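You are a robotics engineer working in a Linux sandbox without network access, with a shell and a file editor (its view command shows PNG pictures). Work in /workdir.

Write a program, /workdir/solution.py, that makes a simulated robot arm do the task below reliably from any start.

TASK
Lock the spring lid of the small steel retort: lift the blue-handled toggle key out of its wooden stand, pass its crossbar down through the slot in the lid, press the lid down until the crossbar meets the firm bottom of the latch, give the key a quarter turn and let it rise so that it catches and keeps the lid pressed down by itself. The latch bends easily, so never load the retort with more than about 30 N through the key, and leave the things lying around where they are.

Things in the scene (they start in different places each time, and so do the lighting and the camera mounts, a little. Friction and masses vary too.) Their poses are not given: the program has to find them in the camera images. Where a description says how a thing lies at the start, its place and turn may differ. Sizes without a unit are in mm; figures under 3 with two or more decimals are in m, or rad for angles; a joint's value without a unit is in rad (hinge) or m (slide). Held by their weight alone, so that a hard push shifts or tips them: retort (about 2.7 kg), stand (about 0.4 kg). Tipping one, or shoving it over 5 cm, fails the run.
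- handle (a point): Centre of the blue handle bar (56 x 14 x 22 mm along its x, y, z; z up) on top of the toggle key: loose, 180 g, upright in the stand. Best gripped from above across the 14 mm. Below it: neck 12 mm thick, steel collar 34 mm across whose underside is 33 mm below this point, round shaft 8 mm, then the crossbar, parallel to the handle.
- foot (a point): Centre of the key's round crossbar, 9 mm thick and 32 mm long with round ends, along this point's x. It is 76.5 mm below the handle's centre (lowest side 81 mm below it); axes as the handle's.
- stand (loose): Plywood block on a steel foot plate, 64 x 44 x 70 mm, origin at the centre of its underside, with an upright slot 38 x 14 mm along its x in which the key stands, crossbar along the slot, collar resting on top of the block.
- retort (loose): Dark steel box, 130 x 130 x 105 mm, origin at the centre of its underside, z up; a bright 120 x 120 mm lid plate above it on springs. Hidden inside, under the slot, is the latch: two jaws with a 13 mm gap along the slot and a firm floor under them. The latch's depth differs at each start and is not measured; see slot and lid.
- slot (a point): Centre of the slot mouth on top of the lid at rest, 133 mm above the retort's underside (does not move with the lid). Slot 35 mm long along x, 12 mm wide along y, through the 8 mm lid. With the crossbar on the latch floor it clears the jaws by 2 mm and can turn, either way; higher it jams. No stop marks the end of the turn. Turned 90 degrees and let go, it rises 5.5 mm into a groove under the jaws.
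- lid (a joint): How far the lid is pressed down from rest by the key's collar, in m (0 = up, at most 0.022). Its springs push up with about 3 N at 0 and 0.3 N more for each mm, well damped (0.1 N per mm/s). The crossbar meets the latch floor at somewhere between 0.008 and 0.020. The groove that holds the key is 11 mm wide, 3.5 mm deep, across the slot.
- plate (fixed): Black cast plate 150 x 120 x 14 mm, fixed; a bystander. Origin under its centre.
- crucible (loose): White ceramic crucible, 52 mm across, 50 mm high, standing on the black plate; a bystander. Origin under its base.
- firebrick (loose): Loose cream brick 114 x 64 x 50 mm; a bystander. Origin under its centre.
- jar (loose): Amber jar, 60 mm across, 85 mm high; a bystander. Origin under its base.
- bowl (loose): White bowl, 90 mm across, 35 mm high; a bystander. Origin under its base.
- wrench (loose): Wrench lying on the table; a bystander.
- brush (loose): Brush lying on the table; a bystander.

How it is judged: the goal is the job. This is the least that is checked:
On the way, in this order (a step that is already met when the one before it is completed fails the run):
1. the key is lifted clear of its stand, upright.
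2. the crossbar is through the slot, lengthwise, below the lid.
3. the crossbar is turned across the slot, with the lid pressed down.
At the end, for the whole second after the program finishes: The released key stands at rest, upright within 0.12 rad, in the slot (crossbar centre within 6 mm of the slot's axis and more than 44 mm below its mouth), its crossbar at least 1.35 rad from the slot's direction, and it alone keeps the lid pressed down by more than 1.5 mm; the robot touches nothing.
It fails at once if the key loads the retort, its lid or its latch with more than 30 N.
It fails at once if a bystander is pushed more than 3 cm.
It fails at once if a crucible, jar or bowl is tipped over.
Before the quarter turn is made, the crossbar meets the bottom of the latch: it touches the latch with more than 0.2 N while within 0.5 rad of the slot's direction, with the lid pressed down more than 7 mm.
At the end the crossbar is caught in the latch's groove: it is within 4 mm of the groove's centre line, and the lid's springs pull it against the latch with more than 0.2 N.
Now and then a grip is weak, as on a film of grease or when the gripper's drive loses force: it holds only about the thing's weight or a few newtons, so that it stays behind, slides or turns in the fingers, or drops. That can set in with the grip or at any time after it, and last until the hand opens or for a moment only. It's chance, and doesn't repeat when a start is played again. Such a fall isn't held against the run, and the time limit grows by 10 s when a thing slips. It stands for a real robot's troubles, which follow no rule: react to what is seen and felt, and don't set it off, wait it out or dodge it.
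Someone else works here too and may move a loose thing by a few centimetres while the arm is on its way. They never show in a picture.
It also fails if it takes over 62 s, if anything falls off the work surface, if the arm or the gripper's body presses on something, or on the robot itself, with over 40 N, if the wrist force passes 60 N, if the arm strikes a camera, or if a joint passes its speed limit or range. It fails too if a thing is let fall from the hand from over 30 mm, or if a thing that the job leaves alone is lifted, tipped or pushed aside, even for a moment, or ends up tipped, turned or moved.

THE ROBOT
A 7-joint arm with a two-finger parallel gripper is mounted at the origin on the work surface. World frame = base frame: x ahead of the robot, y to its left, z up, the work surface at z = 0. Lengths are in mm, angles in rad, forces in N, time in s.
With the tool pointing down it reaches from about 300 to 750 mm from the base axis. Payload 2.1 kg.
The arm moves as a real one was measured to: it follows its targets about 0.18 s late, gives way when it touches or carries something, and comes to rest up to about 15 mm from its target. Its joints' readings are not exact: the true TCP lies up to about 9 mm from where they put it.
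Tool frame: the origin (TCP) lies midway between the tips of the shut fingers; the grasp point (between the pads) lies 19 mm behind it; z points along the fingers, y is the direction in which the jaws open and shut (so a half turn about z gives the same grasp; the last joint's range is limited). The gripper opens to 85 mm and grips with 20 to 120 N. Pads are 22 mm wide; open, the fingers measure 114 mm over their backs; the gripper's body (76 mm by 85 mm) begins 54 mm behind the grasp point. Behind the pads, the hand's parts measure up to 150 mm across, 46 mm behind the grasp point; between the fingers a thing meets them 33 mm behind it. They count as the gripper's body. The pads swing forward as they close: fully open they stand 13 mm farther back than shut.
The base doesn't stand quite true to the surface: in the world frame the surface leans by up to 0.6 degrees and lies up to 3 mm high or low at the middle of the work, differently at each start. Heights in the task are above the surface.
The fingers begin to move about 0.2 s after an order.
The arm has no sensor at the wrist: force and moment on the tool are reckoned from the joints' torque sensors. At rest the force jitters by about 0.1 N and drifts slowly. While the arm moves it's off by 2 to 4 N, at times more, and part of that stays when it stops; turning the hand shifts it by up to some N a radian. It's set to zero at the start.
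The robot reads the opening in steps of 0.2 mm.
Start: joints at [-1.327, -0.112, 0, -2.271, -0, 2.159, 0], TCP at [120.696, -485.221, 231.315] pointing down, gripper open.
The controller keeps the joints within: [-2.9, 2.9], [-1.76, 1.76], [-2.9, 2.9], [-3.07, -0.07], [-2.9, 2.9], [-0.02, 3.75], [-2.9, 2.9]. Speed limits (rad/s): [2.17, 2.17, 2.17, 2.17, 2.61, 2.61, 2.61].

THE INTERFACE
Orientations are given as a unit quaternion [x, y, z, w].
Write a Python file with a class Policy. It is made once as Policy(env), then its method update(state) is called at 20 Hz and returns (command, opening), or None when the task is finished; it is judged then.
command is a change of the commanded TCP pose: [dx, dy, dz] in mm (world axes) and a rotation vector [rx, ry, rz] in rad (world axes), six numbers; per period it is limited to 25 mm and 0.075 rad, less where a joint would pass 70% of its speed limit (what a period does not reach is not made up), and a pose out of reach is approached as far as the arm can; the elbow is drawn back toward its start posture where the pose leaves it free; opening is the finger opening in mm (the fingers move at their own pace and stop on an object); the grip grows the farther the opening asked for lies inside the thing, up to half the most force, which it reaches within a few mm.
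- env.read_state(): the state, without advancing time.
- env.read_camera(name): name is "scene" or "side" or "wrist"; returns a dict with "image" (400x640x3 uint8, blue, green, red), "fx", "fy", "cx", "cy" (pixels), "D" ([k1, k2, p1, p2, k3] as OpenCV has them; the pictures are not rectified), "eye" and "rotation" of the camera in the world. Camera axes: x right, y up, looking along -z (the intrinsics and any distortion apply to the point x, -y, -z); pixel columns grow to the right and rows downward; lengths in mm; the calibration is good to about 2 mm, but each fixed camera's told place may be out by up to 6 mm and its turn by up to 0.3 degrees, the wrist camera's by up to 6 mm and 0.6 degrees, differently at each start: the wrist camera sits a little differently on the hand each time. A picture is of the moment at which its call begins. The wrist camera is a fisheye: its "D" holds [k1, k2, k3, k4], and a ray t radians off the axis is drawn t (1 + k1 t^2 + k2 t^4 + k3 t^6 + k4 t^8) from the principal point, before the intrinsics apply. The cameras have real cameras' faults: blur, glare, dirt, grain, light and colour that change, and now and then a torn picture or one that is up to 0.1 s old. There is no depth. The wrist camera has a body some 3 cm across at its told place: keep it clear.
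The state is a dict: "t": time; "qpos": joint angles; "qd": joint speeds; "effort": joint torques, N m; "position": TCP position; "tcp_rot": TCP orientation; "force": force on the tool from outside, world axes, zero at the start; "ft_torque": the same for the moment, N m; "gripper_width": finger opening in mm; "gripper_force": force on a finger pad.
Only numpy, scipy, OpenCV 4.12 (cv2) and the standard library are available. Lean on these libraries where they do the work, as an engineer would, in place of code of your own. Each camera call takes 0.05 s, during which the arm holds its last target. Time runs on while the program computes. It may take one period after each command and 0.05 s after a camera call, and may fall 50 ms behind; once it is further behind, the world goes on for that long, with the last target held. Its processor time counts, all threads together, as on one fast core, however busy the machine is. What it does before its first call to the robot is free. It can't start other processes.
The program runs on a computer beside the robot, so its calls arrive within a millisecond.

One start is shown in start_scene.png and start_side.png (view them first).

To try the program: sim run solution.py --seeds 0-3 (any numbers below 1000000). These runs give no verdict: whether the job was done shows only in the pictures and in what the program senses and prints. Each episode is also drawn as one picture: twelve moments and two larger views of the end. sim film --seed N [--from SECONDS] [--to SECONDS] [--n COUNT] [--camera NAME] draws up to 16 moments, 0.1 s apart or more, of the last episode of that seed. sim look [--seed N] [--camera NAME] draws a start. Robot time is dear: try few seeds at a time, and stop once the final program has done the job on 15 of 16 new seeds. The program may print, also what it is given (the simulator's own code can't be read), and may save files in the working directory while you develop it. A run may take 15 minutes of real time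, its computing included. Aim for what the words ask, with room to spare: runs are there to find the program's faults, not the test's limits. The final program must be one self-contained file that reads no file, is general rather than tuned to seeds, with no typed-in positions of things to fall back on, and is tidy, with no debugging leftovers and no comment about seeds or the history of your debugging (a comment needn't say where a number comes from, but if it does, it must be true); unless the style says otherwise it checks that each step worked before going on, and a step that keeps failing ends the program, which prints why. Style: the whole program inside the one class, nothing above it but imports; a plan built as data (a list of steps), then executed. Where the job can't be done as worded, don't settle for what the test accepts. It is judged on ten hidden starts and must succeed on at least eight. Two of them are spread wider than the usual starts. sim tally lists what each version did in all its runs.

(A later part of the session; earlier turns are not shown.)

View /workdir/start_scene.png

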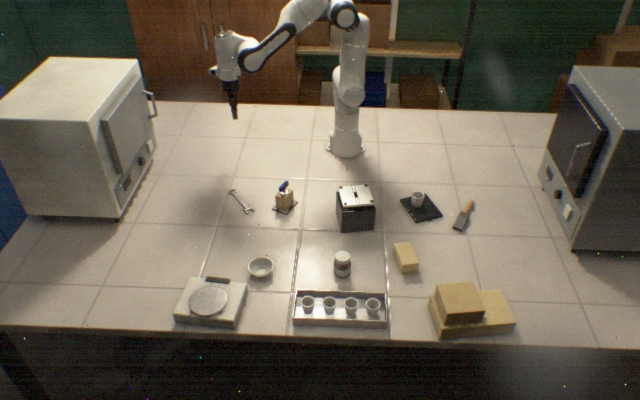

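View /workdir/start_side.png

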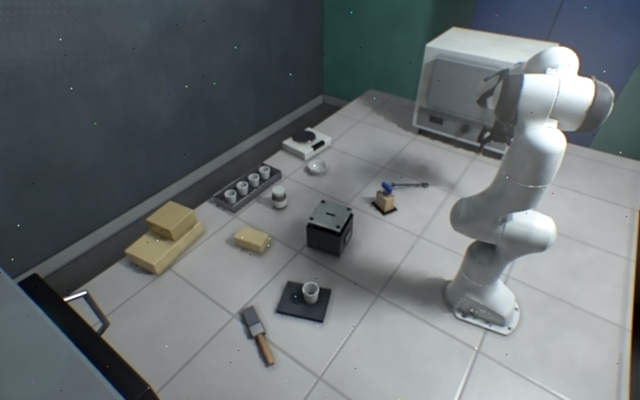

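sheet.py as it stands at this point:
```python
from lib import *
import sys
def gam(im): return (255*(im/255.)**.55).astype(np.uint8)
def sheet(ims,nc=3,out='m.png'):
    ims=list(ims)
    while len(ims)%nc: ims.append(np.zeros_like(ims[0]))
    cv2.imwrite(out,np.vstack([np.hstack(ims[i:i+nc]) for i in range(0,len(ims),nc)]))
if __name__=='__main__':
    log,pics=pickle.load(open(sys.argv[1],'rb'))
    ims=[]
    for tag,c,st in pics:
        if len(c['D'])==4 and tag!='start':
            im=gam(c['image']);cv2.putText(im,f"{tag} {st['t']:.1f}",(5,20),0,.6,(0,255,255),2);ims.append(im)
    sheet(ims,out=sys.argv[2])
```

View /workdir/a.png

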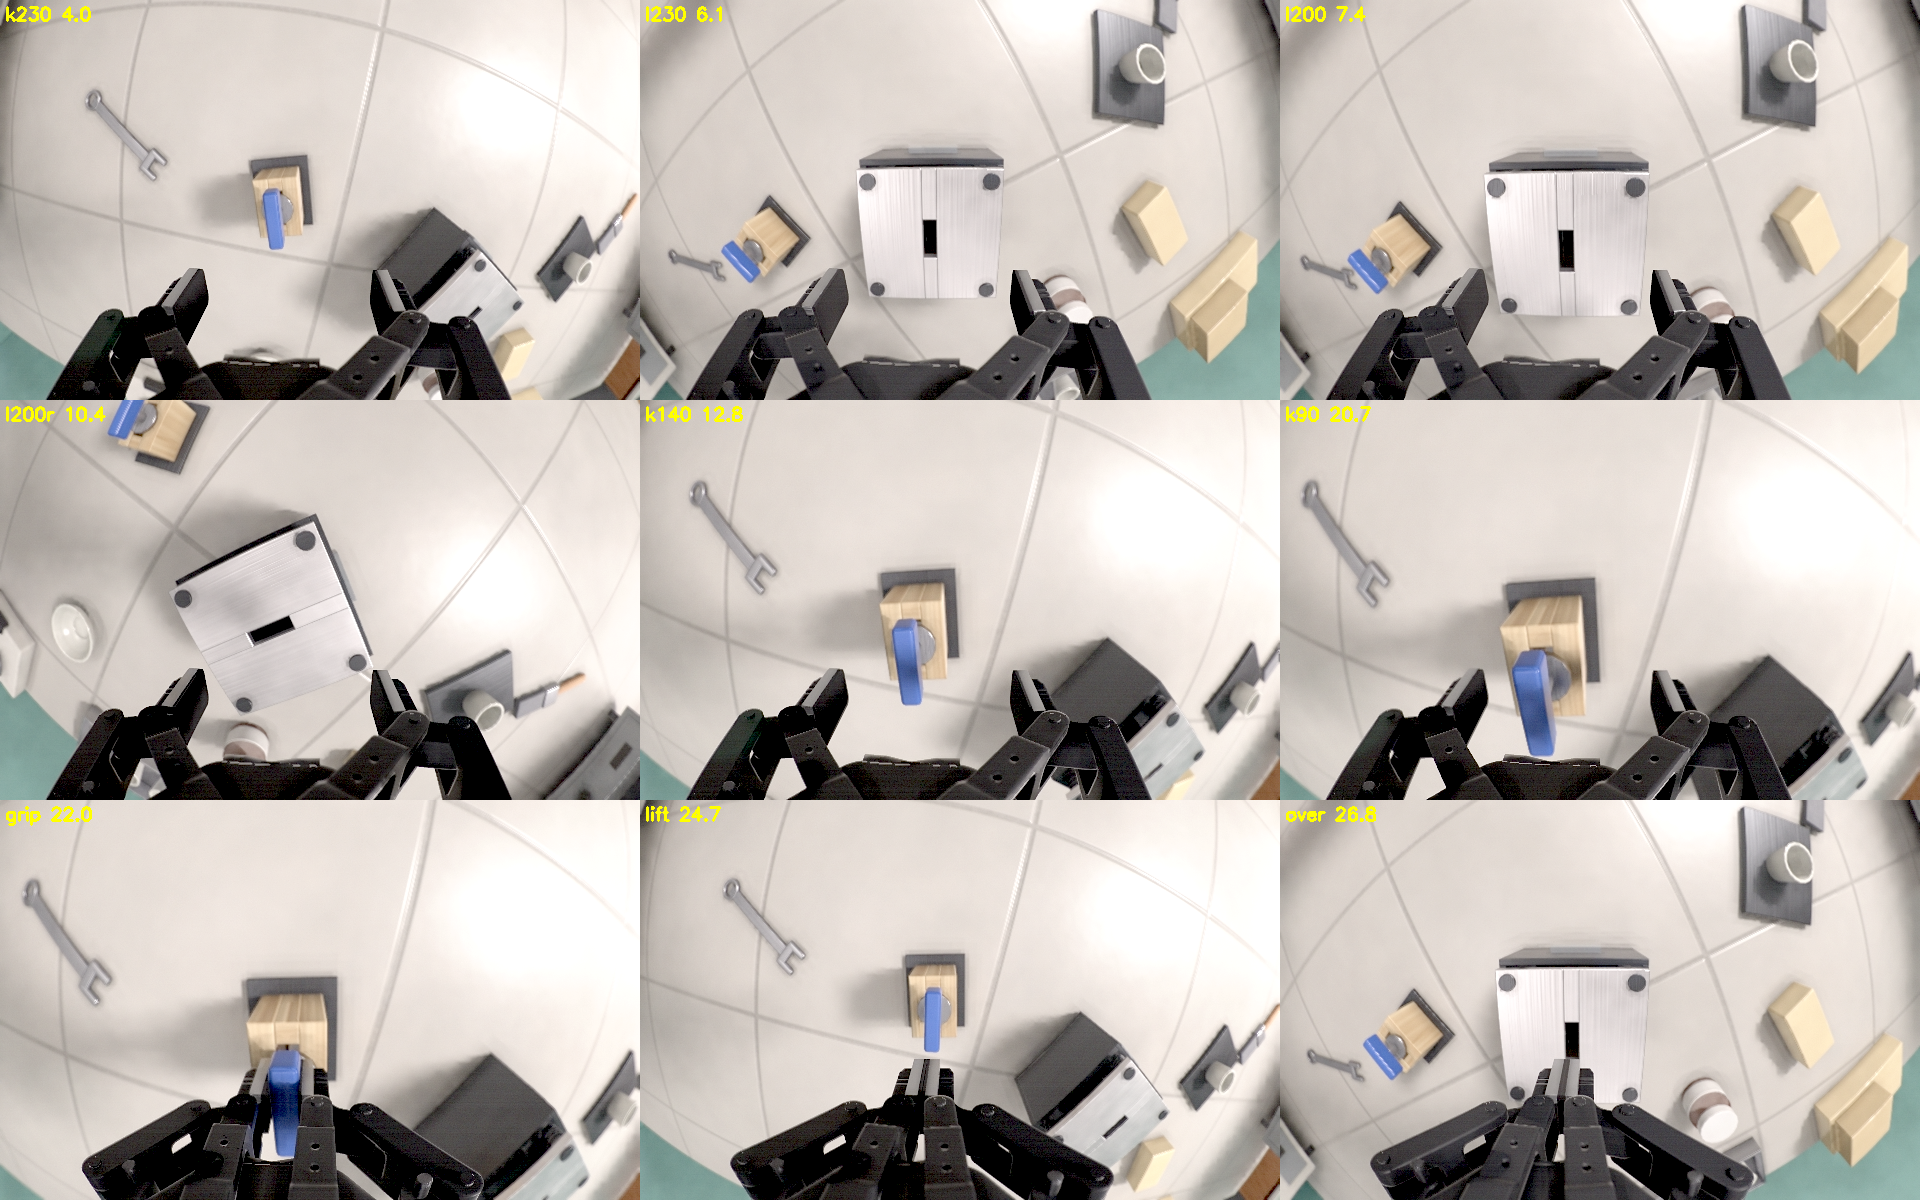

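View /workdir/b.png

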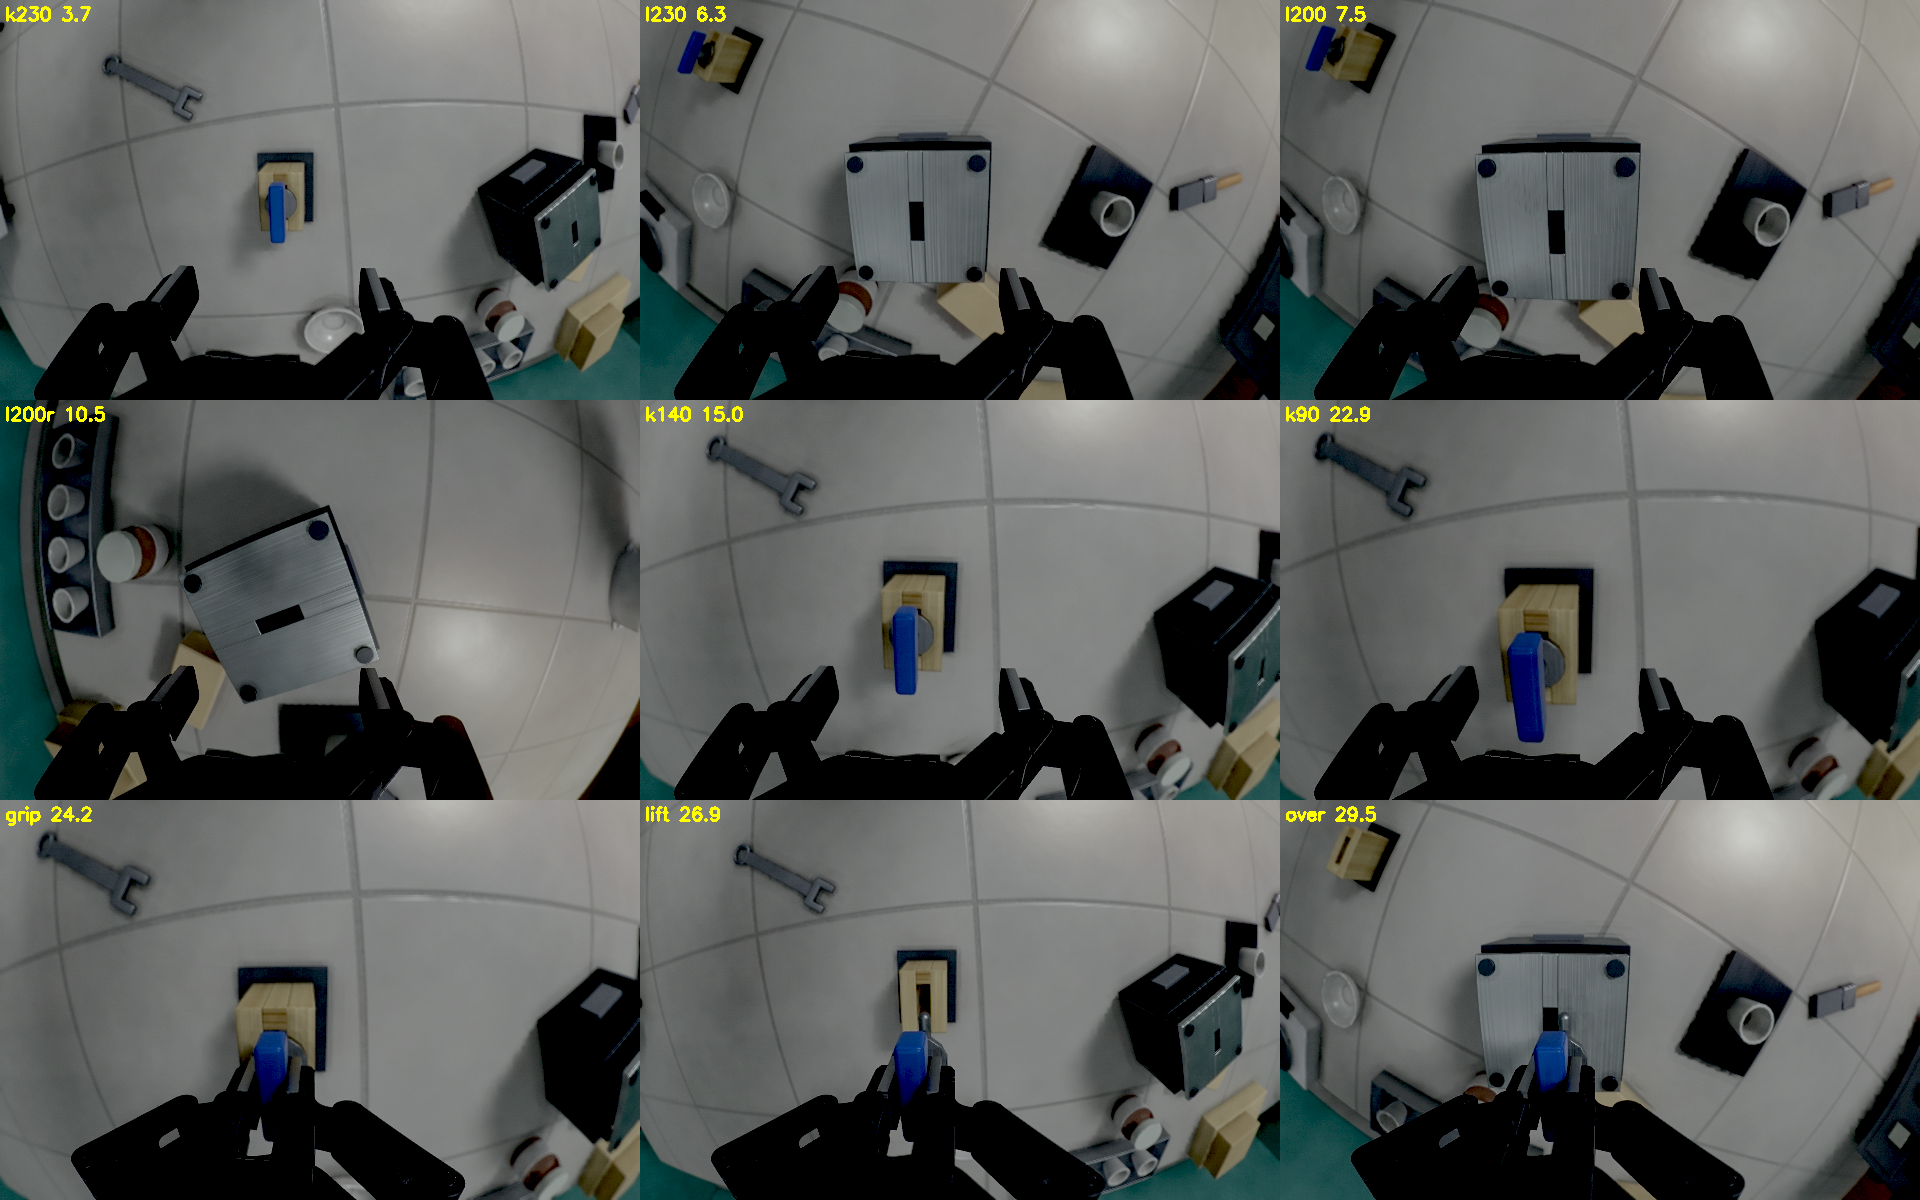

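```bash
cd /workdir; cat > z.py <<'E'
from sheet import *
ims=[]
def crop(im,x,y,w=120,h=120,k=4): return cv2.resize(gam(im[y:y+h,x:x+w]),None,fx=k,fy=k,interpolation=cv2.INTER_CUBIC)
Rt=R.from_quat
for f in (1330,1278):
    log,pics=pickle.load(open(f'd/p1_{f}.pkl','rb'));P={t:(c,st) for t,c,st in pics if len(c['D'])==4}
    for t,(c,st) in P.items():
        r=Rt(st['tcp_rot']);print(t,r.inv().apply(c['eye']-st['position']),(r.inv()*Rt(c['rotation'])).as_quat())
    c,st=P['k230'];r=Rt(st['tcp_rot'])
    pts=proj(c,st['position']+r.apply([[x,y,z] for x in(-11,11) for y in (-42.5,42.5) for z in(-13,-50)]))
    print(pts)
    ims+=[crop(c['image'],130,250),crop(c['image'],330,250),crop(P['k90'][0]['image'],190,230,160,160,3),crop(P['over'][0]['image'],220,190)]
    for t in ('l200','l200r'):
        c,st=P[t];p=st['position'];ims.append(cv2.resize(gam(ortho(c,133,p[0]-100,p[0]+100,p[1]-100,p[1]+100,.5)),(480,480)))
    ims+=[crop(P['grip'][0]['image'],210,220,160,160,3),crop(P['lift'][0]['image'],220,190)]
sheet(ims,4)
E
python3 z.py
```

View /workdir/m.png

```text
start [ -76.285  -18.244 -143.574] [-0.699  0.699  0.108 -0.108]
k230 [ -76.286  -18.242 -143.571] [-0.699  0.699  0.108 -0.108]
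l230 [ -76.287  -18.242 -143.57 ] [-0.699  0.699  0.108 -0.108]
l200 [ -76.286  -18.242 -143.569] [-0.699  0.699  0.108 -0.108]
l200r [ -76.285  -18.243 -143.57 ] [-0.699  0.699  0.108 -0.108]
k140 [ -76.288  -18.24  -143.571] [-0.699  0.699  0.108 -0.108]
k90 [ -76.286  -18.242 -143.573] [-0.699  0.699  0.108 -0.108]
grip [ -76.287  -18.241 -143.572] [-0.699  0.699  0.108 -0.108]
lift [ -76.286  -18.242 -143.571] [-0.699  0.699  0.108 -0.108]
over [ -76.285  -18.241 -143.573] [-0.699  0.699  0.108 -0.108]
[[364.763 256.333]
 [378.79  298.721]
 [197.578 254.192]
 [168.184 292.325]
 [361.718 293.512]
 [372.98  340.361]
 [204.228 290.099]
 [179.937 332.542]]
start [ -76.285  -18.245 -143.563] [-0.699  0.699  0.108 -0.108]
k230 [ -76.285  -18.249 -143.563] [-0.699  0.699  0.108 -0.108]
l230 [ -76.285  -18.249 -143.562] [-0.699  0.699  0.108 -0.108]
l200 [ -76.285  -18.248 -143.561] [-0.699  0.699  0.108 -0.108]
l200r [ -76.285  -18.248 -143.562] [-0.699  0.699  0.108 -0.108]
k140 [ -76.285  -18.245 -143.563] [-0.699  0.699  0.108 -0.108]
k90 [ -76.286  -18.247 -143.559] [-0.699  0.699  0.108 -0.108]
grip [ -76.285  -18.246 -143.561] [-0.699  0.699  0.108 -0.108]
lift [ -76.285  -18.247 -143.563] [-0.699  0.699  0.108 -0.108]
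over [ -76.284  -18.25  -143.561] [-0.699  0.699  0.108 -0.108]
[[364.753 256.337]
 [378.778 298.73 ]
 [197.561 254.195]
 [168.163 292.329]
 [361.708 293.518]
 [372.969 340.371]
 [204.213 290.103]
 [179.918 332.547]]
```

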